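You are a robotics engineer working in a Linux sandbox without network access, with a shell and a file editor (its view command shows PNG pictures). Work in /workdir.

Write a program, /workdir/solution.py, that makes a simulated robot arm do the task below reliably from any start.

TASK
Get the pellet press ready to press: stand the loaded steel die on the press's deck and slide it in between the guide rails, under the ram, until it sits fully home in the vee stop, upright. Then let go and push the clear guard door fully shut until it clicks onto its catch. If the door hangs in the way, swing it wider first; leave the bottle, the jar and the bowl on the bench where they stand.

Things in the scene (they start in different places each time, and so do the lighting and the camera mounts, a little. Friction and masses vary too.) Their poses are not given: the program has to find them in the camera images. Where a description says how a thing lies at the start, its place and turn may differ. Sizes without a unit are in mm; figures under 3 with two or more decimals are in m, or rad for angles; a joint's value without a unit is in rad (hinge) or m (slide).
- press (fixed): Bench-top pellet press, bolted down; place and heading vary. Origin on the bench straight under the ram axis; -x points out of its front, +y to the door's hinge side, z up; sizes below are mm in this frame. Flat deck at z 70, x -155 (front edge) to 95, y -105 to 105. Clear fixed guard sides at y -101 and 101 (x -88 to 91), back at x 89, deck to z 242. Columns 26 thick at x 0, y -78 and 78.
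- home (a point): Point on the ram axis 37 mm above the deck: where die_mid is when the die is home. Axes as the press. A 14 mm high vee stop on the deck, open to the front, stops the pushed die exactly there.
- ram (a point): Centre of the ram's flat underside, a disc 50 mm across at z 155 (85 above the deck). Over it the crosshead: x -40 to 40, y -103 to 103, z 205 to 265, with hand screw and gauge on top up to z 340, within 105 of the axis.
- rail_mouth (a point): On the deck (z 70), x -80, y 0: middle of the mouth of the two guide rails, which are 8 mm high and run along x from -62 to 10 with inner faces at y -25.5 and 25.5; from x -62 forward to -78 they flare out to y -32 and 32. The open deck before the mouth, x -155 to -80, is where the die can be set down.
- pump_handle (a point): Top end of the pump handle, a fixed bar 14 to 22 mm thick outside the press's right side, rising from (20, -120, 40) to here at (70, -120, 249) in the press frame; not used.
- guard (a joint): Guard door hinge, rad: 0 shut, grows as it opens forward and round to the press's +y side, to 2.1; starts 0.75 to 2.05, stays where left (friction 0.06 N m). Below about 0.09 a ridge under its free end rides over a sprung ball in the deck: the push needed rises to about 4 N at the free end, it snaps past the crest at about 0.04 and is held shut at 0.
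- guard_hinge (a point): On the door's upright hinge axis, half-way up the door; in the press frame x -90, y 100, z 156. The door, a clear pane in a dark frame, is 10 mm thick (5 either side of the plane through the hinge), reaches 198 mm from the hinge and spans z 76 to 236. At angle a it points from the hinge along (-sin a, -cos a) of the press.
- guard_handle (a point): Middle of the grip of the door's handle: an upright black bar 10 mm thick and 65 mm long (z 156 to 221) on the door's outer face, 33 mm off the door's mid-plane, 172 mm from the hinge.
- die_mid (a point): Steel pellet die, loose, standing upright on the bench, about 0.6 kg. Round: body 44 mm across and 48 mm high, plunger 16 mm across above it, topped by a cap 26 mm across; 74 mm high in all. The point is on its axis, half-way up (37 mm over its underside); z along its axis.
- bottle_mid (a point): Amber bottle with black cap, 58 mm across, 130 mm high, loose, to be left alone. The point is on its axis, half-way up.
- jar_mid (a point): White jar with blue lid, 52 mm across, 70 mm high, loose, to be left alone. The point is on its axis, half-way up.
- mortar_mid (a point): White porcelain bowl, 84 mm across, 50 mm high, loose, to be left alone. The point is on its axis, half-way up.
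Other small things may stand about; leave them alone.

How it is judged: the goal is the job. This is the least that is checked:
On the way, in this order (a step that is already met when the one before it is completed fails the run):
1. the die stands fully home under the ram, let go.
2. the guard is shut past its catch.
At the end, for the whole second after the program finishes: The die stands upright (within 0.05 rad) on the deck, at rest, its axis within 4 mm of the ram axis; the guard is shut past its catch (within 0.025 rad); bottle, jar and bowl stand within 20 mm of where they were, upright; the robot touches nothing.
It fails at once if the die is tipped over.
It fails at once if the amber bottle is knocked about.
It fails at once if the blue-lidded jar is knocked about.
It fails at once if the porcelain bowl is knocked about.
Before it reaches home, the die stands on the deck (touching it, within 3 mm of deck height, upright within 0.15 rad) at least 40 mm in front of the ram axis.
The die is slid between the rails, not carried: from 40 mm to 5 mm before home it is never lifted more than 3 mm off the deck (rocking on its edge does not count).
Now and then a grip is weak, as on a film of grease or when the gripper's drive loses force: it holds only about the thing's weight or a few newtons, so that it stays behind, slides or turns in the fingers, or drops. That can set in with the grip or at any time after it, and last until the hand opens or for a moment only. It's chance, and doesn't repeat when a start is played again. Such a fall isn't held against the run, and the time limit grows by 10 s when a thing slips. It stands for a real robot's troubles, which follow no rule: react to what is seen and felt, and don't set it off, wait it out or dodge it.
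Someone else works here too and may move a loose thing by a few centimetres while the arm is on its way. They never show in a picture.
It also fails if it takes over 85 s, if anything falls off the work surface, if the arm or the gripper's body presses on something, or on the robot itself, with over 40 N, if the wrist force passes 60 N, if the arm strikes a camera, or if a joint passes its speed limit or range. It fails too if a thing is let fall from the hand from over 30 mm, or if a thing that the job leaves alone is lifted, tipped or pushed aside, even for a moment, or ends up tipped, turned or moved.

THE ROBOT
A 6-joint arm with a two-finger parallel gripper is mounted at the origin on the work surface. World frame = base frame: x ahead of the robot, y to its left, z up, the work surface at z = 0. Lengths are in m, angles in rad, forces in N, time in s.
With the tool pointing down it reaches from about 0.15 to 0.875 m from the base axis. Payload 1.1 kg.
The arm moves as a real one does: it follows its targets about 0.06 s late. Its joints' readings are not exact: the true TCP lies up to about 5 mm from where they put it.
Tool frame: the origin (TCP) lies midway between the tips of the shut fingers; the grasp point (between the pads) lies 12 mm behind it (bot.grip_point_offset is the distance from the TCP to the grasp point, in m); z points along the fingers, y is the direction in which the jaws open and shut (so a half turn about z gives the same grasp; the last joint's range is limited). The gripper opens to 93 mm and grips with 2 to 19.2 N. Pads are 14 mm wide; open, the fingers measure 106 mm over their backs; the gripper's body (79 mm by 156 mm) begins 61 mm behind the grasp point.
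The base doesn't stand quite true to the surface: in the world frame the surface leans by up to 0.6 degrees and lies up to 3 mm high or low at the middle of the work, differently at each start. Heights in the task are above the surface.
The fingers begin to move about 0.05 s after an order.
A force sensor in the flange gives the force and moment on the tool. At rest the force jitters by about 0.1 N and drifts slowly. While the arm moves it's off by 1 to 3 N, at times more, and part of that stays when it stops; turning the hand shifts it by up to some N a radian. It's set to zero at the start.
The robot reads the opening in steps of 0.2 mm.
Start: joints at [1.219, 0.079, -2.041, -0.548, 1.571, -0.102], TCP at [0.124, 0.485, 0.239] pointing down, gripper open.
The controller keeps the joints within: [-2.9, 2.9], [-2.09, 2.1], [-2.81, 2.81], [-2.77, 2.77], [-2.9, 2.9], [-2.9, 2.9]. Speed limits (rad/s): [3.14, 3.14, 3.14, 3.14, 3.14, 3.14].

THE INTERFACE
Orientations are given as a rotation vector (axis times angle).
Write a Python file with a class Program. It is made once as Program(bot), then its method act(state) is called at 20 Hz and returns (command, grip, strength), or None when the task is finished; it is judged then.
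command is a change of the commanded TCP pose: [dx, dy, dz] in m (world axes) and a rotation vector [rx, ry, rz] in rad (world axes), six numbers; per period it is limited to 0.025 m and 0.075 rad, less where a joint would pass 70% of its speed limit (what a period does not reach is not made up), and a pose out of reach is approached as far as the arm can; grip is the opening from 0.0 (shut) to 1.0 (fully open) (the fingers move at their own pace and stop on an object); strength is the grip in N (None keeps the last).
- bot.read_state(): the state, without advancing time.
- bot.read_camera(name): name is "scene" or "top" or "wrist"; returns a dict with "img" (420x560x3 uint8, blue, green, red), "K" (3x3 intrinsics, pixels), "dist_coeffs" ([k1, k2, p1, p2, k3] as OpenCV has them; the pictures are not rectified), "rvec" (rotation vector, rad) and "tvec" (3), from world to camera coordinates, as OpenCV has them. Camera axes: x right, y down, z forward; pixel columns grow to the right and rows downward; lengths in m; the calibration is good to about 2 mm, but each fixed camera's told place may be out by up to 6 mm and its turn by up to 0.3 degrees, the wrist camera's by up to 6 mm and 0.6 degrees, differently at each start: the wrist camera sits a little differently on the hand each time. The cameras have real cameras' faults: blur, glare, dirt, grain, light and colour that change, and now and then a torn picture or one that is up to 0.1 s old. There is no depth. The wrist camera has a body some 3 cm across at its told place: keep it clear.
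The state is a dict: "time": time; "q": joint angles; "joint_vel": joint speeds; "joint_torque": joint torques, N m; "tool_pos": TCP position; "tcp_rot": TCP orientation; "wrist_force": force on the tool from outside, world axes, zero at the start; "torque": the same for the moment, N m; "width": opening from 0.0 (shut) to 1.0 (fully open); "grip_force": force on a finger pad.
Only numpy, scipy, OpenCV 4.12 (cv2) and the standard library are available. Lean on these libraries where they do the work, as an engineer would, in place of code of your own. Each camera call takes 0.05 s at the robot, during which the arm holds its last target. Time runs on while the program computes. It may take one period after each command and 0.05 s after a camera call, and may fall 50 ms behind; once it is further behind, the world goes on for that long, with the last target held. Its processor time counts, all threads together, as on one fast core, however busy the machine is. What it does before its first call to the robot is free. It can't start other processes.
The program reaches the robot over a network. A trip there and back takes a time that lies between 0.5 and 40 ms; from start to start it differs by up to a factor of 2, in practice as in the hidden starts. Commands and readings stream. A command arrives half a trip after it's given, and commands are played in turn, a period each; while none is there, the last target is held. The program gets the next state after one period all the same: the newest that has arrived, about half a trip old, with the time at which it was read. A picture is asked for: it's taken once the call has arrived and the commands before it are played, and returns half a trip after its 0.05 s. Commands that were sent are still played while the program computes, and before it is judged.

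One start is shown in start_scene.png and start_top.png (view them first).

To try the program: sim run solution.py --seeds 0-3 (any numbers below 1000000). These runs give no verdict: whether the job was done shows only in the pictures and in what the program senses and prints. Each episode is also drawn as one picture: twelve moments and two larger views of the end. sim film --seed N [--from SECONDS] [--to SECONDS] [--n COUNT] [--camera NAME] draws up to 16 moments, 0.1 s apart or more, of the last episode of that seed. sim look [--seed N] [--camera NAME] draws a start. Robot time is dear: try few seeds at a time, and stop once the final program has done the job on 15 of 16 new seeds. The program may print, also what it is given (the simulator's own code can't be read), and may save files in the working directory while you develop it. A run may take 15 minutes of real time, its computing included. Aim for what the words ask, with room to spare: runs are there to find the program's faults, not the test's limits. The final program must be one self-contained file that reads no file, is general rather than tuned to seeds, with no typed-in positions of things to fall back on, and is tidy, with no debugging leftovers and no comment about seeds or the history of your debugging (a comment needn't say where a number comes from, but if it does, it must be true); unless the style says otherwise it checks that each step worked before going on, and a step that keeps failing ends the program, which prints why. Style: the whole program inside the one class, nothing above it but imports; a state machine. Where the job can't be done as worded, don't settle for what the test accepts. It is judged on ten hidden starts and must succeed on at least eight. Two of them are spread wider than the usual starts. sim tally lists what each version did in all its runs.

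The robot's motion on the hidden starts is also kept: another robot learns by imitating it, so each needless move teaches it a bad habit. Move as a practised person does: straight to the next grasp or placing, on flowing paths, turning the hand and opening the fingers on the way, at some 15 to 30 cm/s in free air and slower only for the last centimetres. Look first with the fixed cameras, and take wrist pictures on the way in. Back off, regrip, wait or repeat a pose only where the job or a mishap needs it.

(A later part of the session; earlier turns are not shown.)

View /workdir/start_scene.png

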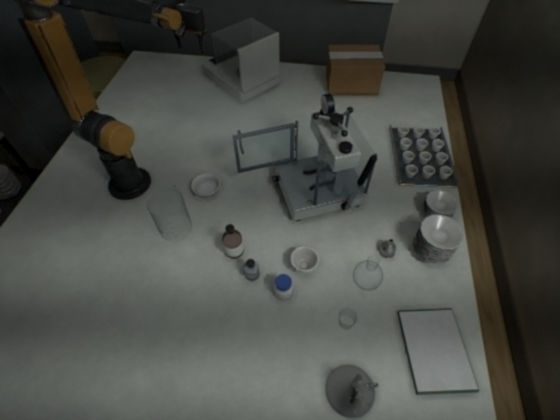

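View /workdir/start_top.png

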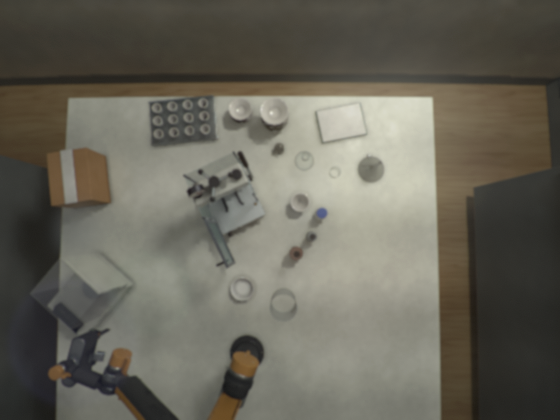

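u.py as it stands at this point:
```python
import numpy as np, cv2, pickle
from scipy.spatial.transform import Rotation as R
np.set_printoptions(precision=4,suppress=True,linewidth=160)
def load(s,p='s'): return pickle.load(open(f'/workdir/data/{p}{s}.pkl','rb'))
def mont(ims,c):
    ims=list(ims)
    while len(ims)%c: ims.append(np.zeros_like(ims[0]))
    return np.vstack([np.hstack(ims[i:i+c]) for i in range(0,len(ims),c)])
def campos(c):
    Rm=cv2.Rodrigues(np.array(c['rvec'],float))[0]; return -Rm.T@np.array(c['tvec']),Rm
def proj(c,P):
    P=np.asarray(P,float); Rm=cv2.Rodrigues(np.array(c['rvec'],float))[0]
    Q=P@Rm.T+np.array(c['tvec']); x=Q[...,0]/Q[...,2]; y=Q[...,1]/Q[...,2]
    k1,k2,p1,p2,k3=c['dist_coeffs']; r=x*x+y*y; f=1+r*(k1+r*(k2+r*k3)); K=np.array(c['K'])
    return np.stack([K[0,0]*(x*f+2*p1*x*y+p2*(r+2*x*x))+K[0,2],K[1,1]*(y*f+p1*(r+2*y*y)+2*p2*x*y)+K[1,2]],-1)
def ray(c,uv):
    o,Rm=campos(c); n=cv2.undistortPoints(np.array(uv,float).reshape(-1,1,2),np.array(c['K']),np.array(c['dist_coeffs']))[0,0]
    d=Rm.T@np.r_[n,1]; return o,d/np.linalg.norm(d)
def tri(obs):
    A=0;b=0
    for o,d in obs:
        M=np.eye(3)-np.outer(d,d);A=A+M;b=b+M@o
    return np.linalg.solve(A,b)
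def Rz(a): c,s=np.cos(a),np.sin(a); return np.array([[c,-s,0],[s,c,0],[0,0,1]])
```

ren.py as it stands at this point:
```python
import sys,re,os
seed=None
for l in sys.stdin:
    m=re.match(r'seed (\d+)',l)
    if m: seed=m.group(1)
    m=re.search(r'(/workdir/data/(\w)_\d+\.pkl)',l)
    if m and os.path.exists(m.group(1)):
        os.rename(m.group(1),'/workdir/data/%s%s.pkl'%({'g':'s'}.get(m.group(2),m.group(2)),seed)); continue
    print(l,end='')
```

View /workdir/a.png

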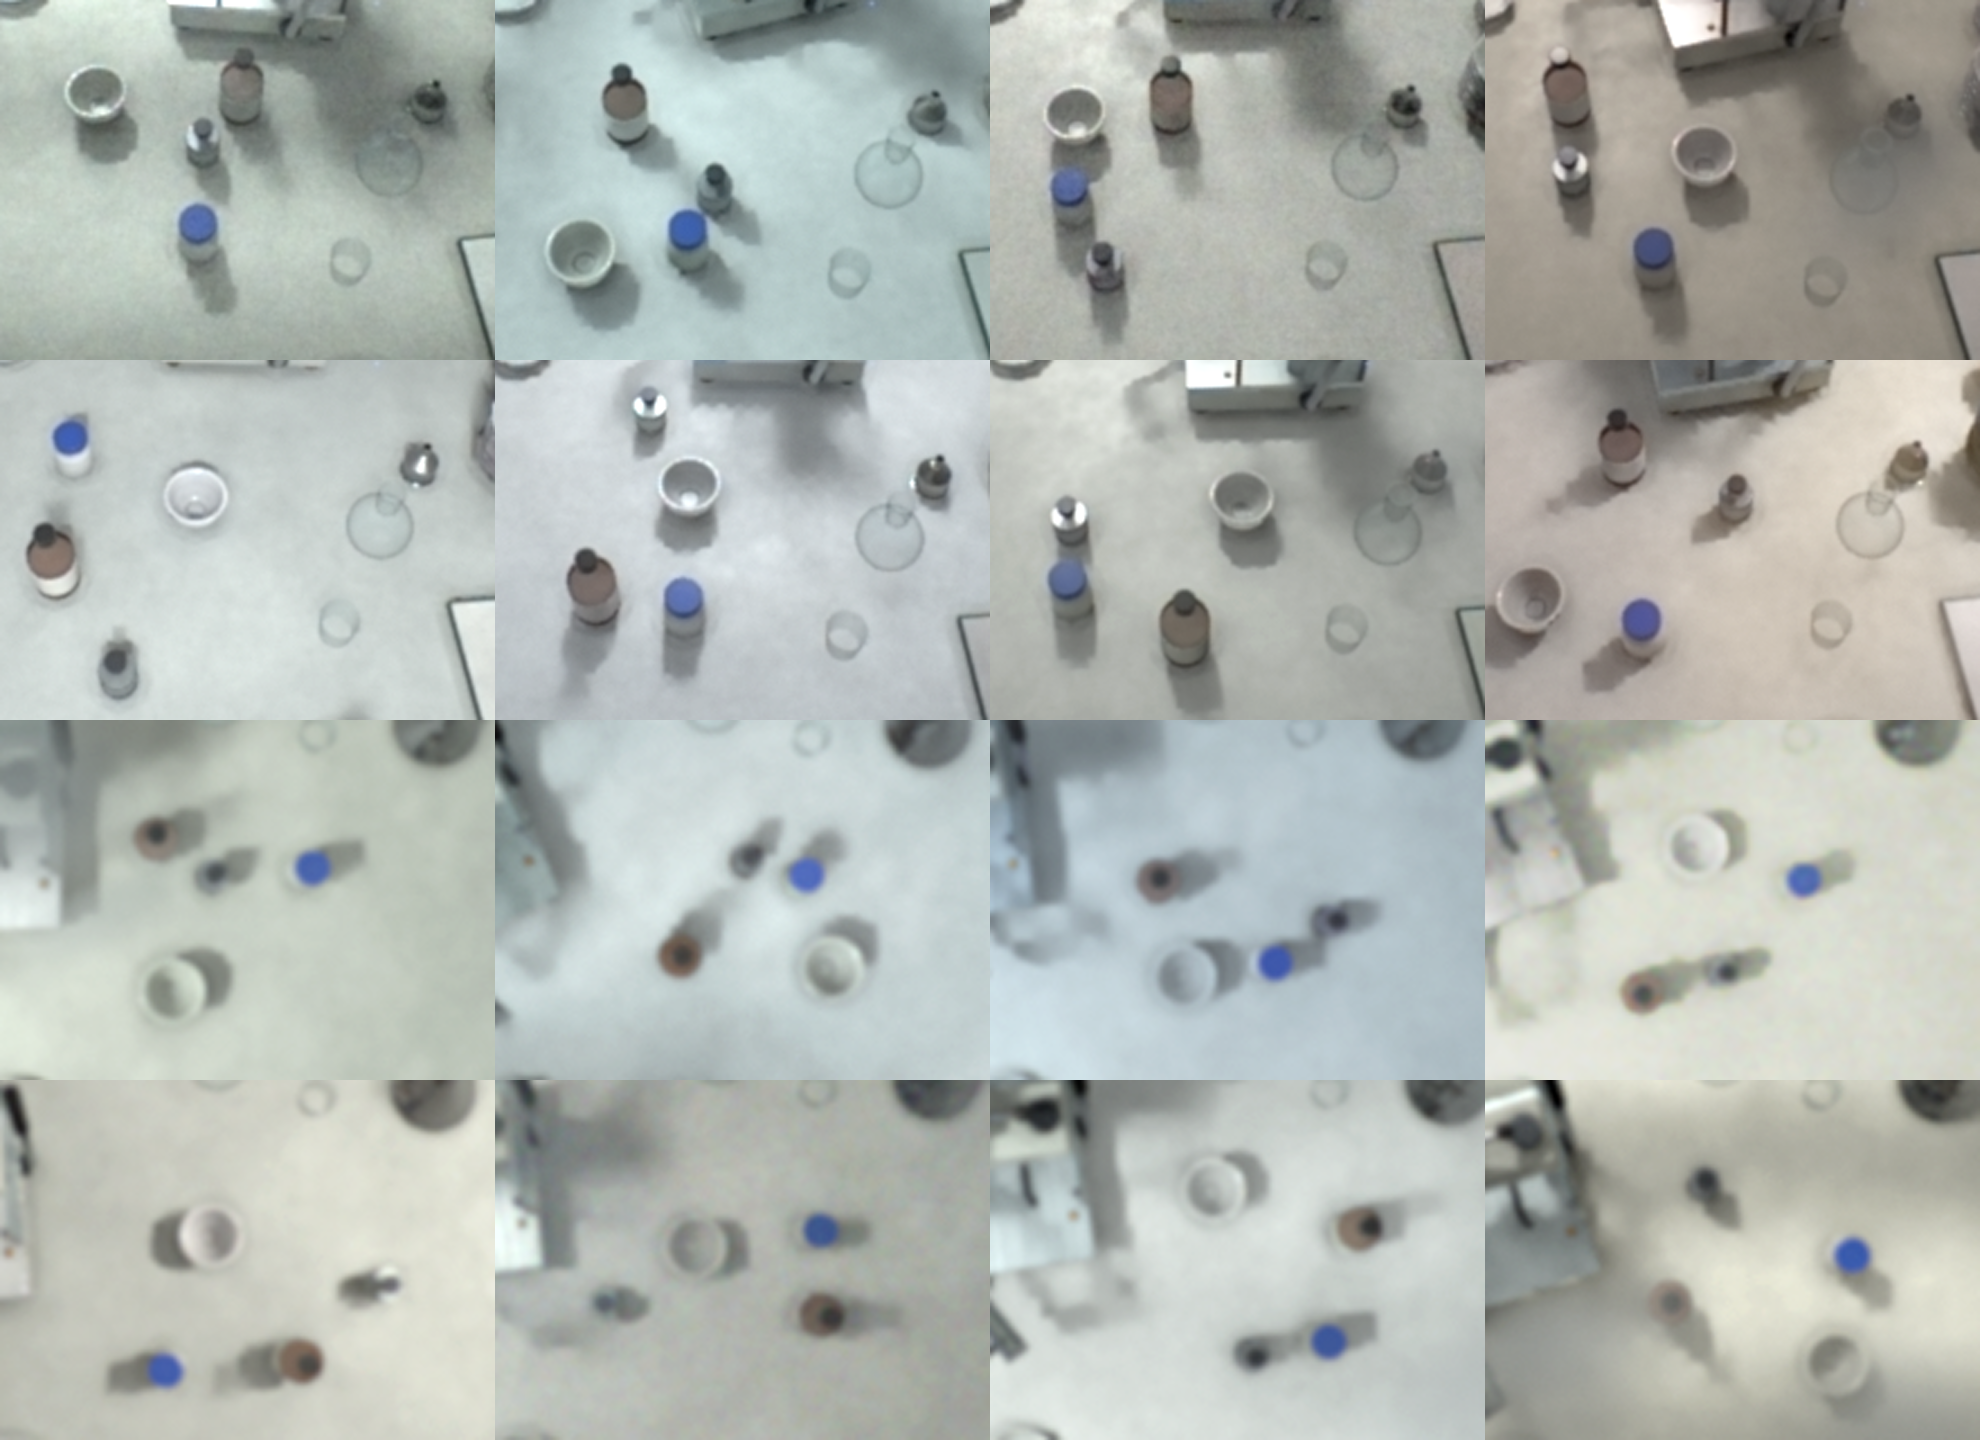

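```bash
cd /workdir; cat > p2.py <<'E'
from u import *
import time
PR=pickle.load(open('press.pkl','rb'))
st=.003; xs=np.arange(.15,.87,st); ys=np.arange(-.6,.6,st)
X,Y=np.meshgrid(xs,ys,indexing='ij')
def rect(c,img,z):
    uv=proj(c,np.dstack([X[::1],Y,X*0+z])).astype('f4'); return cv2.remap(img,uv,None,1,borderMode=cv2.BORDER_REPLICATE)
def ring(c,g,z,r,side,soft=.03):
    s=rect(c,g,z); gx=cv2.Sobel(s,-1,0,1)/8; gy=cv2.Sobel(s,-1,1,0)/8
    m=gx*gx+gy*gy+soft**2
    n=int(r/st+3); i,j=np.mgrid[-n:n+1,-n:n+1]; ph=np.arctan2(j,i)
    w=np.exp(-.5*((np.hypot(i,j)-r/st)/.6)**2)
    o=campos(c)[0]; dirn=np.arctan2(o[1]-ys.mean(),o[0]-xs.mean())
    if side: w=w*(side*np.cos(ph-dirn)>-.3)
    w=w/w.sum()
    return cv2.filter2D((gx*gx-gy*gy)/m,-1,w*np.cos(2*ph))+cv2.filter2D(2*gx*gy/m,-1,w*np.sin(2*ph))
def disc(c,f,z,r0,r1):
    n=int(r1/st+1); i,j=np.mgrid[-n:n+1,-n:n+1]; d=np.hypot(i,j)*st; w=((d>=r0)&(d<=r1))*1.
    return cv2.filter2D(rect(c,f,z),-1,w/w.sum())
def peaks(S,n=2):
    S=S.copy();o=[]
    for _ in range(n):
        k=np.unravel_index(S.argmax(),S.shape); p=np.array([X[k],Y[k]]); o.append(np.r_[p,S[k]]); S[np.hypot(X-p[0],Y-p[1])<.04]=-9
    return o
ims=[];out={}
for s in range(24):
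    d=load(s);cams=[dict(d['scene'][0]),dict(d['top'][0])];t=time.time()
    F=[]
    for c,sg in zip(cams,[1,-1]):
        K=np.array(c['K']);K[:2,2]+=sg*PR[s][2][1:];c['K']=K
        L=np.log(cv2.GaussianBlur(c['img'].astype('f4'),(0,0),.6)+5)
        bg=cv2.resize(cv2.medianBlur(cv2.resize(c['img'],None,fx=.25,fy=.25,interpolation=3),15),(560,420))
        D=L-np.log(bg.astype('f4')+5)
        F.append(dict(g=L.mean(2),dark=-D.mean(2),blue=D[...,0]-D[...,2],amb=D[...,2]-D[...,:2].mean(2)))
    p=PR[s][0]; Q=(np.dstack([X-p[0],Y-p[1]])@Rz(p[2])[:2,:2]); free=~((abs(Q[...,0]+.03)<.145)&(abs(Q[...,1])<.125))
    sc,tp=cams;fs,ft=F
    jar=sum(disc(c,f['blue'],.07,0,.022)-disc(c,f['blue'],.07,.03,.04) for c,f in zip(cams,F))
    bot=sum(2*(disc(c,f['amb'],.1,0,.026)-disc(c,f['amb'],.1,.034,.045))+.5*ring(c,f['g'],.1,.029,0)+.5*ring(c,f['g'],.128,.014,0) for c,f in zip(cams,F))
    bowl=sum(ring(c,f['g'],.05,.042,0) for c,f in zip(cams,F))
    die=ring(sc,fs['g'],.072,.013,0)+ring(sc,fs['g'],.048,.022,0)+ring(sc,fs['g'],.0,.022,1)+.5*ring(tp,ft['g'],.072,.013,0)+.5*ring(tp,ft['g'],.048,.022,0)+sum(.7*np.clip(disc(c,f['dark'],.072,0,.01),-1,.6) for c,f in zip(cams,F))
    r={}
    for n,S in dict(jar=jar,bot=bot,die=die,bowl=bowl).items():
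        r[n]=peaks(np.where(free,S,-9)); free&=np.hypot(X-r[n][0][0],Y-r[n][0][1])>.05
    print(s,*[f'{n} {v[0].round(3)} {v[1].round(2)}' for n,v in r.items()],np.round([np.hypot(*(r['die'][0]-r[n][0])[:2]) for n in ['jar','bot','bowl']],3))
    im=sc['img'].copy()
    for (n,v),z in zip(r.items(),[.07,.13,.074,.05]):
        q=proj(sc,[*v[0][:2],z]).round().astype(int); cv2.circle(im,tuple(q),1,(0,0,255),-1); cv2.putText(im,n,tuple(q+5),0,.4,(0,255,255))
    ims.append(im[130:370,130:430]); out[s]=r
cv2.imwrite('a.png',mont(ims,6)); pickle.dump(out,open('obj.pkl','wb'))
E
python3 p2.py
```

View /workdir/a.png

```text
0 jar [ 0.606 -0.366  1.083] [0.64 0.58 0.11] bot [ 0.642 -0.165  1.156] [0.68 0.59 0.63] die [ 0.597 -0.237  2.947] [ 0.8  -0.57  2.04] bowl [0.288 0.012 1.162] [ 0.45 -0.19  1.07] [0.129 0.085 0.397]
1 jar [ 0.594 -0.363  1.136] [0.65 0.56 0.19] bot [ 0.492 -0.192  1.646] [0.66 0.6  1.13] die [ 0.621 -0.291  3.208] [ 0.48 -0.39  1.64] bowl [0.282 0.    1.025] [ 0.47 -0.4   0.95] [0.077 0.163 0.447]
2 jar [ 0.615 -0.348  1.291] [0.75 0.6  0.13] bot [ 0.441 -0.39   1.739] [0.68 0.59 0.87] die [ 0.465 -0.171  3.442] [ 0.61 -0.4   1.67] bowl [0.291 0.003 1.017] [ 0.61 -0.23  0.86] [0.232 0.22  0.246]
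3 jar [ 0.474 -0.228  1.331] [0.87 0.6  0.23] bot [ 0.606 -0.387  1.794] [0.66 0.59 0.75] die [ 0.594 -0.159  3.732] [ 0.46 -0.33  2.42] bowl [ 0.285 -0.009  0.948] [ 0.46 -0.34  0.95] [0.138 0.228 0.343]
4 jar [ 0.624 -0.423  1.08 ] [0.63 0.57 0.13] bot [ 0.612 -0.183  1.687] [0.67 0.59 1.02] die [ 0.459 -0.24   3.527] [ 0.49 -0.15  2.18] bowl [ 0.51  -0.147  1.059] [0.29 0.01 0.9 ] [0.246 0.163 0.106]
5 jar [ 0.471 -0.33   0.997] [0.69 0.56 0.29] bot [ 0.579 -0.18   1.359] [0.67 0.59 0.92] die [ 0.528 -0.414  2.996] [ 0.54 -0.45  1.94] bowl [ 0.288 -0.003  1.203] [ 0.45 -0.22  0.91] [0.102 0.239 0.476]
6 jar [ 0.621 -0.381  1.238] [0.71 0.21 0.21] bot [ 0.459 -0.405  1.939] [0.67 0.59 0.94] die [ 0.558 -0.288  3.471] [ 0.64 -0.22  2.31] bowl [ 0.657 -0.219  0.998] [ 0.29 -0.01  0.87] [0.112 0.153 0.121]
7 jar [ 0.603 -0.372  1.373] [0.69 0.57 0.29] bot [ 0.558 -0.258  1.531] [0.67 0.6  0.95] die [ 0.465 -0.132  3.418] [ 0.44 -0.38  2.13] bowl [ 0.435 -0.393  1.043] [ 0.28 -0.    0.83] [0.277 0.157 0.263]
8 jar [ 0.588 -0.381  1.21 ] [0.63 0.6  0.22] bot [ 0.456 -0.21   1.743] [0.67 0.59 0.84] die [ 0.438 -0.411  3.387] [ 0.81 -0.58  1.72] bowl [ 0.564 -0.237  0.979] [ 0.3  -0.    0.76] [0.153 0.202 0.215]
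9 jar [ 0.591 -0.366  1.024] [0.74 0.6  0.16] bot [ 0.45  -0.15   1.124] [0.68 0.59 0.92] die [ 0.471 -0.261  2.759] [ 0.49 -0.3   2.29] bowl [0.291 0.015 1.039] [ 0.64 -0.23  0.89] [0.159 0.113 0.33 ]
10 jar [ 0.456 -0.384  1.093] [0.64 0.58 0.13] bot [ 0.633 -0.381  1.797] [0.68 0.6  1.08] die [ 0.564 -0.192  3.336] [ 0.49 -0.43  1.95] bowl [ 0.465 -0.231  1.068] [0.29 0.01 1.03] [0.22  0.201 0.106]
11 jar [ 0.438 -0.201  1.067] [0.87 0.6  0.16] bot [ 0.555 -0.252  1.225] [0.66 0.59 0.58] die [ 0.396 -0.306  2.876] [0.65 0.22 1.77] bowl [ 0.558 -0.354  0.857] [0.66 0.22 0.83] [0.113 0.168 0.169]
12 jar [ 0.423 -0.183  1.333] [0.65 0.56 0.16] bot [ 0.435 -0.354  1.777] [0.66 0.59 0.9 ] die [ 0.534 -0.471  3.1  ] [0.67 0.43 1.8 ] bowl [ 0.597 -0.24   1.073] [ 0.79 -0.52  0.66] [0.309 0.153 0.239]
13 jar [ 0.594 -0.375  0.999] [0.69 0.57 0.23] bot [ 0.486 -0.375  1.684] [0.67 0.6  0.89] die [ 0.501 -0.09   2.64 ] [ 0.59 -0.43  1.85] bowl [0.291 0.003 1.133] [ 0.58 -0.21  0.96] [0.3   0.285 0.23 ]
14 jar [ 0.444 -0.342  1.416] [0.75 0.53 0.14] bot [ 0.579 -0.204  1.448] [0.66 0.59 0.96] die [ 0.654 -0.249  3.411] [ 0.8  -0.57  2.06] bowl [ 0.48  -0.219  0.981] [ 0.83 -0.24  0.71] [0.23  0.087 0.177]
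15 jar [ 0.459 -0.384  1.298] [0.69 0.56 0.27] bot [ 0.426 -0.213  1.372] [0.67 0.59 0.98] die [ 0.519 -0.333  3.502] [0.69 0.44 1.85] bowl [ 0.597 -0.252  1.036] [ 0.78 -0.52  0.72] [0.079 0.152 0.112]
16 jar [ 0.441 -0.369  0.977] [0.63 0.6  0.14] bot [ 0.453 -0.234  1.589] [0.67 0.59 0.65] die [ 0.675 -0.234  3.77 ] [0.71 0.23 2.03] bowl [ 0.6   -0.357  0.95 ] [0.3  0.   0.69] [0.27  0.222 0.144]
17 jar [ 0.453 -0.378  0.93 ] [0.76 0.6  0.16] bot [ 0.6   -0.42   1.487] [0.67 0.59 0.9 ] die [ 0.432 -0.285  3.431] [ 0.81 -0.57  1.94] bowl [ 0.288 -0.003  1.198] [ 0.65 -0.23  0.92] [0.095 0.216 0.317]
18 jar [ 0.459 -0.177  1.438] [0.67 0.56 0.19] bot [ 0.459 -0.351  1.415] [0.68 0.59 0.89] die [ 0.57  -0.357  3.211] [ 0.61 -0.22  2.24] bowl [ 0.624 -0.225  0.931] [0.3  0.   0.74] [0.211 0.111 0.143]
19 jar [ 0.606 -0.246  1.185] [0.41 0.17 0.12] bot [ 0.474 -0.198  1.331] [0.67 0.59 0.82] die [ 0.585 -0.378  3.059] [0.67 0.36 1.82] bowl [ 0.69  -0.33   0.941] [0.68 0.3  0.66] [0.134 0.211 0.115]
20 jar [ 0.441 -0.36   1.287] [0.75 0.51 0.15] bot [ 0.411 -0.261  1.555] [0.67 0.59 0.69] die [ 0.564 -0.435  3.504] [0.68 0.23 1.88] bowl [ 0.603 -0.234  1.03 ] [0.29 0.   0.75] [0.144 0.232 0.205]
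21 jar [ 0.492 -0.402  1.119] [0.7  0.56 0.09] bot [ 0.579 -0.348  1.602] [0.67 0.6  0.55] die [ 0.615 -0.228  3.509] [ 0.46 -0.22  1.6 ] bowl [ 0.456 -0.237  0.991] [0.29 0.01 0.91] [0.213 0.125 0.159]
22 jar [ 0.564 -0.411  1.287] [0.87 0.58 0.16] bot [ 0.507 -0.18   1.269] [0.67 0.59 0.88] die [ 0.66  -0.225  3.515] [ 0.43 -0.37  2.43] bowl [ 0.426 -0.39   0.902] [ 0.78 -0.53  0.83] [0.209 0.159 0.286]
23 jar [ 0.438 -0.399  1.564] [0.69 0.56 0.19] bot [ 0.567 -0.201  1.75 ] [0.67 0.6  1.  ] die [ 0.627 -0.282  3.347] [ 0.8  -0.58  1.77] bowl [ 0.465 -0.249  1.079] [ 0.79 -0.54  0.81] [0.222 0.101 0.165]
```

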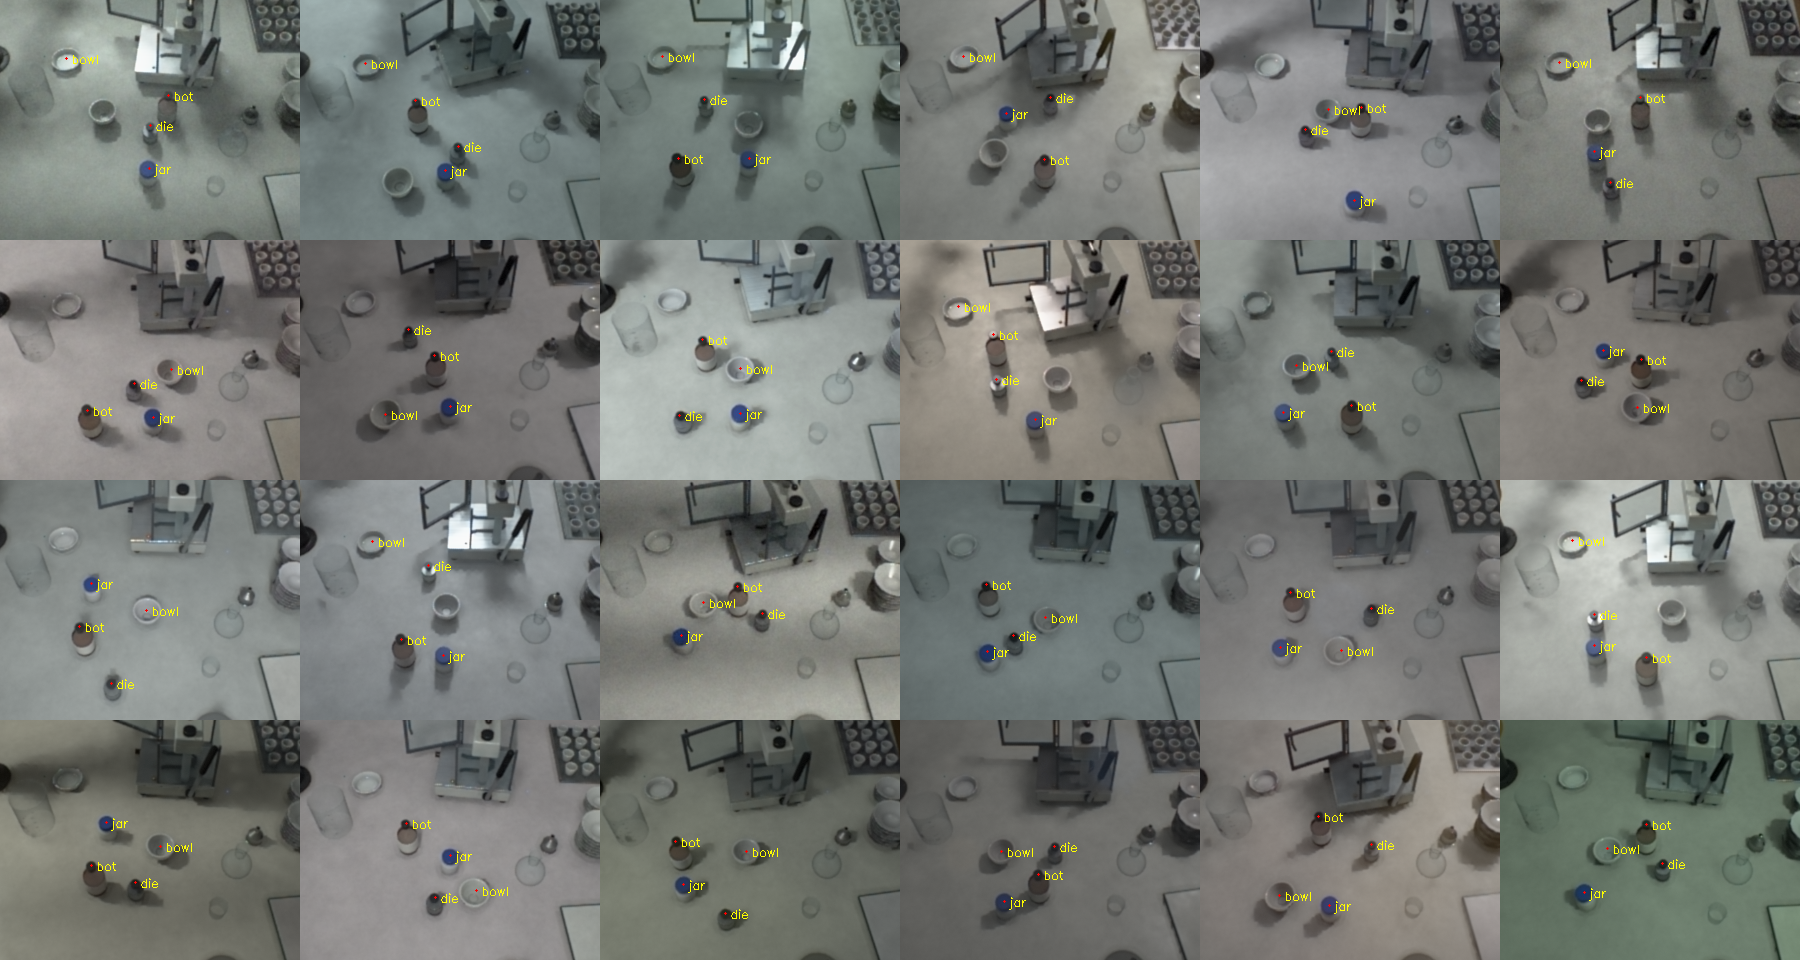

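```bash
cd /workdir; cat > p3.py <<'E'
from u import *
d=load(0); c=d['wrist'][0]; T=R.from_rotvec(d['state']['tcp_rot']).as_matrix(); p=d['state']['tool_pos']
ims=[]
for x0 in (110,400):
    G=[np.log(load(s)['wrist'][0]['img'].astype('f4').mean(2)+5) for s in range(24)]
    t=G[7][255:340,x0:x0+90]; sh=[];acc=0
    for g in G:
        m=cv2.matchTemplate(g[235:360,x0-20:x0+110],t,cv2.TM_CCOEFF_NORMED); k=np.unravel_index(m.argmax(),m.shape); sh.append([k[1]-20,k[0]-20])
    sh=np.array(sh,float); sh-=sh.mean(0); print(sh.T.round(1))
    for g,s in zip(G,sh): acc=acc+cv2.warpAffine(g,np.array([[1,0,-s[0]],[0,1,-s[1]]]),(560,420),borderMode=1)
    a=acc[260:400,x0-10:x0+110]; a=((a-a.min())/np.ptp(a)*255).astype('u1'); a=cv2.cvtColor(cv2.resize(a,None,fx=7,fy=7,interpolation=2),8)
    for sy in (-1,1):
      for y in (.0465,.053):
        for x in (-.007,.007):
          for z in (0,-.01,-.02,-.03,-.04):
            q=(proj(c,p+T@[x,sy*y,z])-[x0-10,260]+.5)*7-.5; cv2.circle(a,tuple(q.round().astype(int)),3,(0,0,255) if y<.05 else (0,255,0),-1)
    ims.append(a)
cv2.imwrite('a.png',np.hstack(ims))
o,dd=[],[]
d=load(4)
print(tri([ray(d['scene'][0],[130+18,70+143]),ray(d['top'][0],[150+139,100+208])]))
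E
python3 p3.py
```

View /workdir/a.png

```text
[[  6.3 -10.7   5.3   0.3   3.3   6.3   3.3  -4.7  -5.7   7.3  -5.7   9.3  -3.7   7.3   5.3 -16.7  -3.7  -5.7   2.3  -6.7   0.3   0.3   5.3   0.3]
 [  8.6   3.6   6.6  -1.4  -9.4 -17.4   2.6  -1.4   0.6  -1.4   1.6   5.6  -4.4   0.6   3.6  -1.4   8.6  -9.4   9.6  -1.4  -1.4  -7.4  -0.4   4.6]]
[[  4.8 -11.2  -0.2   1.8  -4.2   1.8   8.8  -4.2  -5.2   7.8 -13.2   0.8   2.8  10.8   3.8 -12.2  -1.2   2.8   5.8 -10.2   2.8   2.8  -1.2   6.8]
 [  6.5   2.5   8.5  -1.5 -14.5 -16.5   0.5  -2.5   2.5  -1.5   1.5   5.5  -3.5   0.5   4.5  -2.5   9.5  -7.5   9.5   0.5  -2.5  -6.5  -0.5   6.5]]
[ 0.2187 -0.1657  0.1601]
```

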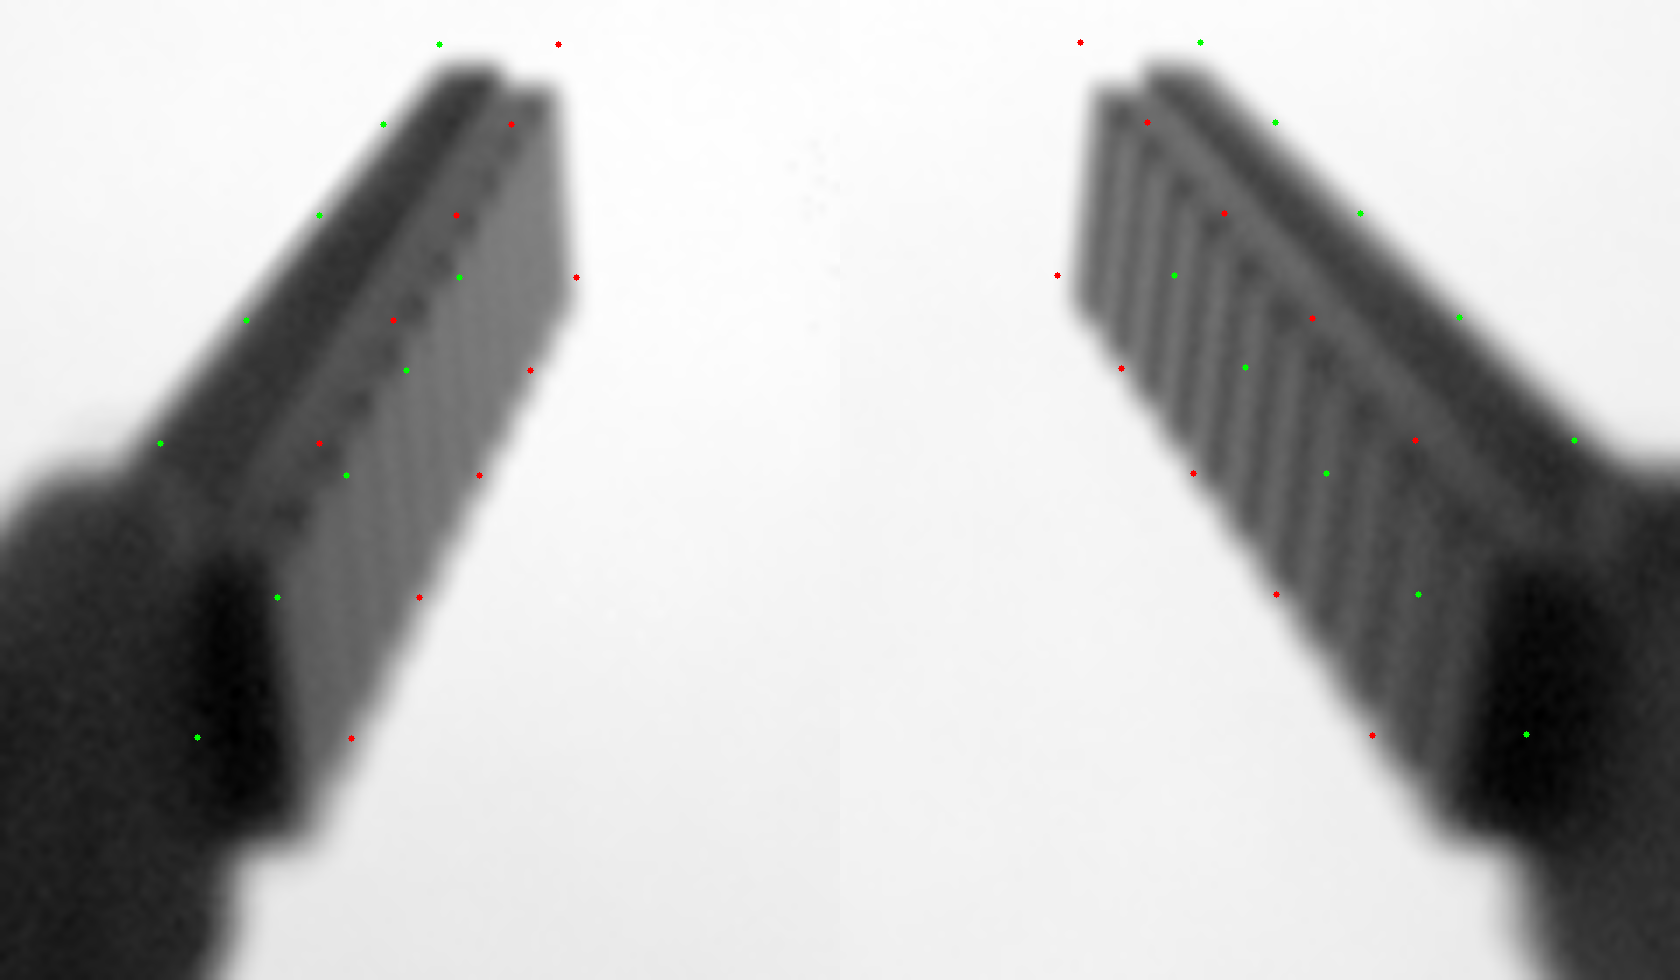

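```bash
cd /workdir; cat > solution.py <<'E'
from collections import Counter

import cv2
import numpy as np
from scipy.ndimage import map_coordinates
from scipy.optimize import least_squares, minimize
from scipy.spatial.transform import Rotation


class Program:
    PERIOD = 0.05
    LEVER = 0.22
    ACCEL = 0.9
    TRAVEL = 0.28
    STROKE = 0.093
    DECK = 0.070
    GRASP_HEIGHT = 0.032
    SET_DOWN_X = -0.115
    SLIDE_TILT = 1.08
    DOOR_CLEAR = 1.60
    DOOR_WIDE = 1.78

    def __init__(self, bot):
        cv2.setNumThreads(1)
        self.bot = bot
        self.state = None
        self.pose = None
        self.speed = 0.0
        self.opening = self.STROKE
        self.strength = 19.2
        self.running = self.survey()

    def act(self, state):
        self.state = state
        while True:
            try:
                return next(self.running)
            except StopIteration as done:
                if done.value is None:
                    return None
                print(f"{state['time']:.2f} {done.value.__name__}")
                self.running = done.value()

    def survey(self):
        self.pose = self.measured_pose()
        views = [self.look("scene"), self.look("top")]
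        self.find_press(views)
        self.find_loose_things(views)
        print(self.press, self.door, self.die, self.obstacles)
        yield self.send(self.pose)
        return self.open_door if self.door < self.DOOR_CLEAR else self.pick

    def open_door(self):
        self.opening = 0.0
        def at(angle, gap, z):
            return self.on_press(*self.door_point(angle, 0.160, -gap), z, 0.3, 0.25)
        start = at(self.door, 0.035, 0.30)
        arc = [at(a, 0.012, 0.222) for a in np.linspace(self.door, self.DOOR_WIDE, 6)]
        yield from self.glide([start, at(self.door, 0.035, 0.225), *arc], speed=0.2)
        return self.pick

    def pick(self):
        self.opening = 0.075
        yaw = self.press[3] - 0.3
        grasp = np.r_[self.die[:2], self.GRASP_HEIGHT, yaw, 0.44]
        back = np.r_[self.hand_axes(grasp)[:, 2], 0, 0]
        over = self.on_press(-0.25, 0, 0.29, 0, 0.3)
        yield from self.glide([over, grasp - 0.17 * back, grasp - 0.11 * back], end_speed=0.1)
        self.look("wrist")
        yield from self.glide([grasp - 0.06 * back], end_speed=0.08)
        self.look("wrist")
        yield from self.glide([grasp], speed=0.1)
        self.look("wrist")
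        self.opening = 0
        for _ in range(14):
            yield self.send(self.pose)
        self.look("wrist")
        up = grasp + [0, 0, 0.15, 0, 0]
        z = self.DECK + self.GRASP_HEIGHT
        yield from self.glide([up, self.on_press(-0.18, -0.05, 0.17, 0, 0.44), self.on_press(self.SET_DOWN_X, 0, z + 0.03, 0, 0.44)], end_speed=0.05)
        self.look("wrist")
        self.look("scene")
        base = self.state["wrist_force"].copy()
        yield from self.glide([self.on_press(self.SET_DOWN_X, 0, z - 0.012, 0, 0.44)], speed=0.03, until=lambda: self.state["wrist_force"][2] - base[2] > 6)
        print("touch", self.state["time"], self.measured_pose(), self.pose)
        z = self.measured_pose()[2] - self.press[2]
        self.strength = 2
        self.look("wrist")
        yield from self.glide([self.on_press(self.SET_DOWN_X, 0, z, 0, self.SLIDE_TILT)], speed=0.2)
        self.strength = 12
        self.look("wrist")
        self.look("scene")
        base = self.state["wrist_force"].copy()
        yield from self.glide([self.on_press(-0.02, 0, z, 0, self.SLIDE_TILT)], speed=0.08, end_speed=0.02, until=lambda: np.linalg.norm(self.state["wrist_force"] - base) > 12)
        yield from self.glide([self.on_press(0.01, 0, z, 0, self.SLIDE_TILT)], speed=0.02, until=lambda: np.linalg.norm(self.state["wrist_force"] - base) > 9)
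        print("home", self.state["time"], self.measured_pose(), self.pose)
        self.look("wrist")
        self.look("scene")
        self.opening = 0.062
        for _ in range(6):
            yield self.send(self.pose)
        yield from self.glide([self.on_press(-0.06, 0, z + 0.01, 0, self.SLIDE_TILT)], end_speed=0.15)
        self.look("wrist")
        return self.shut_door

    def shut_door(self):
        self.opening = 0
        door = max(self.door, self.DOOR_WIDE) if self.door < self.DOOR_CLEAR else self.door
        def at(angle, gap, z):
            return self.on_press(*self.door_point(angle, 0.125, gap), z, -angle / 3, 0.6 - 0.22 * angle)
        arc = [at(a, 0.012, 0.222) for a in np.linspace(door, 0.16, 10)]
        yield from self.glide([self.on_press(-0.16, 0, 0.15, 0, 0.9), at(door, -0.05, 0.30), at(door, 0.04, 0.30), at(door, 0.04, 0.225), *arc], end_speed=0.03)
        base = self.state["wrist_force"].copy()
        yield from self.glide([at(0, 0.004, 0.222)], speed=0.03, until=lambda: np.linalg.norm(self.state["wrist_force"] - base) > 14)
        print("shut", self.state["time"], self.measured_pose(), self.pose)
        yield from self.glide([at(0, 0.05, 0.25)])
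        self.look("wrist")
        self.look("scene")
        self.look("top")

    @staticmethod
    def turn(angle):
        c, s = np.cos(angle), np.sin(angle)
        return np.array([[c, -s, 0], [s, c, 0], [0, 0, 1]])

    def placed(self, points, frame):
        return points @ self.turn(frame[3]).T + frame[:3]

    def on_press(self, x, y, z, yaw, tilt):
        return np.r_[self.placed(np.array([x, y, z]), self.press), self.press[3] + yaw, tilt]

    @staticmethod
    def door_point(angle, reach, gap=0.0):
        s, c = np.sin(angle), np.cos(angle)
        return -0.090 - reach * s - gap * c, 0.100 - reach * c + gap * s

    @staticmethod
    def hand_axes(pose):
        pose = np.asarray(pose)
        return Rotation.from_euler("ZY", pose[..., 3:] * [1, -1]).as_matrix() * [1, -1, -1]

    def measured_pose(self):
        axes = Rotation.from_rotvec(self.state["tcp_rot"]).as_matrix()
        point = self.state["tool_pos"] - self.bot.grip_point_offset * axes[:, 2]
        return np.r_[point, np.arctan2(axes[0, 1], -axes[1, 1]), np.arctan2(axes[2, 0], -axes[2, 2])]

    def send(self, pose):
        old, new = self.hand_axes(self.pose), self.hand_axes(pose)
        shift = pose[:3] - self.pose[:3] + self.bot.grip_point_offset * (new[:, 2] - old[:, 2])
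        self.pose = np.array(pose)
        return np.r_[shift, Rotation.from_matrix(new @ old.T).as_rotvec()], self.opening / self.STROKE, self.strength

    def rounded(self, corners, blend=0.06):
        scale = np.array([1, 1, 1, self.LEVER, self.LEVER])
        corners = np.array(corners) * scale
        points = [corners[:1]]
        t = np.linspace(0, 1, 12)[:, None]
        for before, corner, after in zip(corners, corners[1:], corners[2:]):
            a, b = (corner + (end - corner) * min(0.5, blend / (np.linalg.norm(end - corner) + 1e-9)) for end in (before, after))
            points.append((1 - t) ** 2 * a + 2 * t * (1 - t) * corner + t ** 2 * b)
        points = np.vstack(points + [corners[-1:]])
        along = np.r_[0, np.cumsum(np.linalg.norm(np.diff(points, axis=0), axis=1))]
        even = np.linspace(0, along[-1], int(along[-1] / 0.003) + 3)
        return even, np.column_stack([np.interp(even, along, c) for c in points.T]) / scale

    def glide(self, corners, speed=TRAVEL, end_speed=0.0, until=None):
        along, path = self.rounded([self.pose, *corners])
        step = max(along[1], 1e-9)
        bend = np.linalg.norm(np.diff(path[:, :3], 2, axis=0), axis=1) / step ** 2
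        limit = np.r_[speed, np.minimum(speed, np.sqrt(1.5 * self.ACCEL / (bend + 1e-6))), end_speed]
        slack = 2 * self.ACCEL * along
        limit = np.sqrt(np.maximum(np.minimum.accumulate((limit ** 2 + slack)[::-1])[::-1] - slack, 0))
        done = 0.0
        while done < along[-1]:
            if until and until():
                self.speed = 0.0
                return True
            allowed = np.interp(done + 0.5 * self.speed * self.PERIOD, along, limit)
            self.speed = max(min(self.speed + self.ACCEL * self.PERIOD, allowed), 0.015)
            done += self.speed * self.PERIOD
            yield self.send(np.array([np.interp(done, along, c) for c in path.T]))
        self.speed = min(self.speed, end_speed)
        return False

    def look(self, name):
        shot = self.bot.read_camera(name)
        img = shot["img"]
        return {"img": img, "K": np.array(shot["K"], float), "dist": np.array(shot["dist_coeffs"], float),
                "R": Rotation.from_rotvec(shot["rvec"]).as_matrix(), "t": np.array(shot["tvec"], float),
                "grey": np.log(cv2.GaussianBlur(cv2.cvtColor(img, cv2.COLOR_BGR2GRAY).astype(np.float32), (0, 0), 0.7) + 5)}

    @staticmethod
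    def project(view, points):
        q = points @ view["R"].T + view["t"]
        depth = np.maximum(q[..., 2], 0.02)
        x, y = q[..., 0] / depth, q[..., 1] / depth
        k1, k2, p1, p2, k3 = view["dist"]
        r = np.minimum(x * x + y * y, 2.0)
        f, K = 1 + r * (k1 + r * (k2 + r * k3)), view["K"]
        return np.stack([K[0, 0] * (x * f + 2 * p1 * x * y + p2 * (r + 2 * x * x)) + K[0, 2],
                         K[1, 1] * (y * f + 2 * p2 * x * y + p1 * (r + 2 * y * y)) + K[1, 2]], -1)

    @staticmethod
    def sample(image, pixels):
        return map_coordinates(image, [pixels[..., 1], pixels[..., 0]], order=1, mode="nearest")

    def plan_view(self, view, image, grid, z):
        xs, ys = grid
        coarse = np.meshgrid(*((a[:len(a) // 4 * 4].reshape(-1, 4).mean(1)) for a in grid), indexing="ij")
        pixels = self.project(view, np.dstack([*coarse, np.full_like(coarse[0], z)])).astype(np.float32)
        return cv2.remap(image, cv2.resize(pixels, (len(ys), len(xs))), None, cv2.INTER_LINEAR, borderMode=cv2.BORDER_REPLICATE)

    @staticmethod
    def grid(centre, cells, step):
        return [c + step * (np.arange(n) - (n - 1) / 2) for c, n in zip(centre, cells)]

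    @staticmethod
    def dark_lines(view):
        disc = cv2.getStructuringElement(cv2.MORPH_ELLIPSE, (11, 11))
        dark = np.tanh(cv2.morphologyEx(view["grey"], cv2.MORPH_BLACKHAT, disc) / 0.6)
        return dark - cv2.GaussianBlur(dark, (0, 0), 5)

    @staticmethod
    def dotted(*lines):
        return np.vstack([np.linspace(a, b, n) for a, b, n in lines]) / 1000

    def door_frame(self, angle):
        reach, z = self.dotted(((20, 81), (193, 81), 12), ((20, 231), (193, 231), 12), ((193, 95), (193, 217), 8)).T
        x, y = self.door_point(np.asarray(angle)[..., None], reach)
        return np.stack([x, y, z + 0 * x], -1)

    def find_door(self, views):
        angles = np.arange(-0.1, 2.2, 0.01)
        frames = self.placed(self.door_frame(angles), self.press)
        score = sum(self.sample(self.dark_lines(v), self.project(v, frames)).mean(1) for v in views) / len(views)
        return angles[score.argmax()], score.max()

    def find_press(self, views):
        marks = self.dotted(
            ((-86, -101, 110), (-86, -101, 230), 7), ((-86, 101, 110), (-86, 101, 230), 7),
            ((88, -101, 110), (88, -101, 230), 4), ((88, 101, 150), (88, 101, 230), 5),
            ((-62, 29, 75), (-26, 29, 75), 4), ((-62, -29, 75), (-26, -29, 75), 4), ((-72, 33, 75), (-72, -33, 75), 2),
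            ((51, -120, 170), (65, -120, 230), 4), ((0, -78, 275), (0, -78, 275), 3), ((0, 0, 315), (0, 0, 315), 3),
            ((52, 30, 315), (-52, 30, 315), 2), ((0, -60, 315), (0, -60, 315), 1), ((-168, 68, 40), (-168, 68, 40), 2))
        dark = [self.dark_lines(v) for v in views]
        soft = [cv2.GaussianBlur(d, (0, 0), 1.2) for d in dark]
        step, rim = 0.006, 34
        xs, ys = grid = self.grid((0.6, 0.0), (172, 224), step)
        heights = marks[:, 2].round(3)
        layers = {z: sum(self.plan_view(v, d, grid, z) for v, d in zip(views, soft)) for z in set(heights)}
        found = []
        for heading in np.arange(-1.3, 1.3, 0.05):
            cells = np.round((marks @ self.turn(heading).T)[:, :2] / step).astype(int) + rim
            score = sum(layers[z][i:i + len(xs) - 2 * rim, j:j + len(ys) - 2 * rim] for (i, j), z in zip(cells, heights))
            i, j = np.unravel_index(score.argmax(), score.shape)
            found.append((score[i, j] / len(marks), xs[i + rim], ys[j + rim], 0.0, heading))
        quality, *frame = max(found)
        self.press = np.array(frame)
        door, _ = self.find_door(views)
        units = np.array([0.01, 0.01, 0.01, 0.05])

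        def misfit(v):
            points = self.placed(np.vstack([marks, self.door_frame(door + 0.05 * v[4])]), self.press + units * v[:4])
            match = sum(self.sample(d, self.project(view, points) + sign * v[5:]).mean() for view, d, sign in zip(views, dark, (1, -1)))
            return 0.003 * v[5:] @ v[5:] + 0.05 * v[2] ** 2 - match

        v = minimize(misfit, np.zeros(7), method="BFGS", options={"eps": 0.03, "maxiter": 12}).x
        self.press = self.press + units * v[:4]
        self.door = door + 0.05 * v[4]
        return quality

    def find_loose_things(self, views):
        self.die = np.array(DIE)
        self.obstacles = []
E
cat > logtail.py <<'E'

import pickle as _pk, time as _tm
_Base = Program
class _Bot:
    def __init__(s, bot, owner): s.bot=bot; s.o=owner; s.grip_point_offset=bot.grip_point_offset
    def read_state(s): return s.bot.read_state()
    def read_camera(s, n):
        r=s.bot.read_camera(n); s.o._pics.append(dict(name=n,shot=r,state=s.o.state,after=s.bot.read_state(),pose=np.array(s.o.pose),step=s.o.running.__name__,press=np.array(getattr(s.o,'press',0)),die=np.array(getattr(s.o,'die',0)))); return r
class Program(_Base):
    def __init__(s, bot):
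        s._pics=[]; s._log=[]; s._f='/workdir/data/r_%d.pkl'%_tm.time_ns(); print(s._f)
        super().__init__(_Bot(bot,s))
    def _dump(s): _pk.dump(dict(pics=s._pics,log=s._log),open(s._f,'wb'))
    def __del__(s): s._dump()
    def act(s, st):
        t=_tm.process_time()
        try: r=super().act(st)
        except BaseException: s._dump(); raise
        new=not s._log or s._log[-1]['step']!=s.running.__name__
        s._log.append(dict(state=st,pose=np.array(s.pose),meas=s.measured_pose(),cmd=r,step=s.running.__name__,cpu=_tm.process_time()-t,press=np.array(getattr(s,'press',0))))
        if r is None or new: s._dump()
        return r
E
(cat solution.py; echo "DIE=[0.438,-0.411,0]"; cat logtail.py) > dev.py; time sim run dev.py --seeds 8 | python3 ren.py
```

```text
seed 8: ran (18.27 s, 0.23 s of it while the program computed)
  peaks (forces smoothed over 0.04 s; joint_speed as a share of its limit): {'wrist_N': 14.14, 'joint_speed': 0.64}; upsets: ['die was moved 16 mm at 4.3 s']
  printed:
    [ 0.67122782  0.11117962 -0.00369852  0.35481862] 1.892007833360809 [ 0.438 -0.411  0.   ] []
    0.38 pick
    touch 10.5 [0.56490823 0.07203714 0.10099057 0.3552048  0.44866943] [0.56339123 0.07122629 0.09680148 0.35481862 0.44      ]
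    home 12.1583 [0.59472987 0.08670031 0.10329182 0.36418149 1.08702022] [0.59925862 0.08451511 0.10099057 0.35481862 1.08      ]
    12.76 shut_door
    shut 16.3667 [0.5660003  0.04914757 0.21660322 0.30583448 0.56325525] [0.56973881 0.04994195 0.21830148 0.31170392 0.5715443 ]
seed 8 drawn, picture: /workdir/pics/film_25_8.png
1 run

real	1m9.900s
user	0m0.098s
sys	0m0.011s
```

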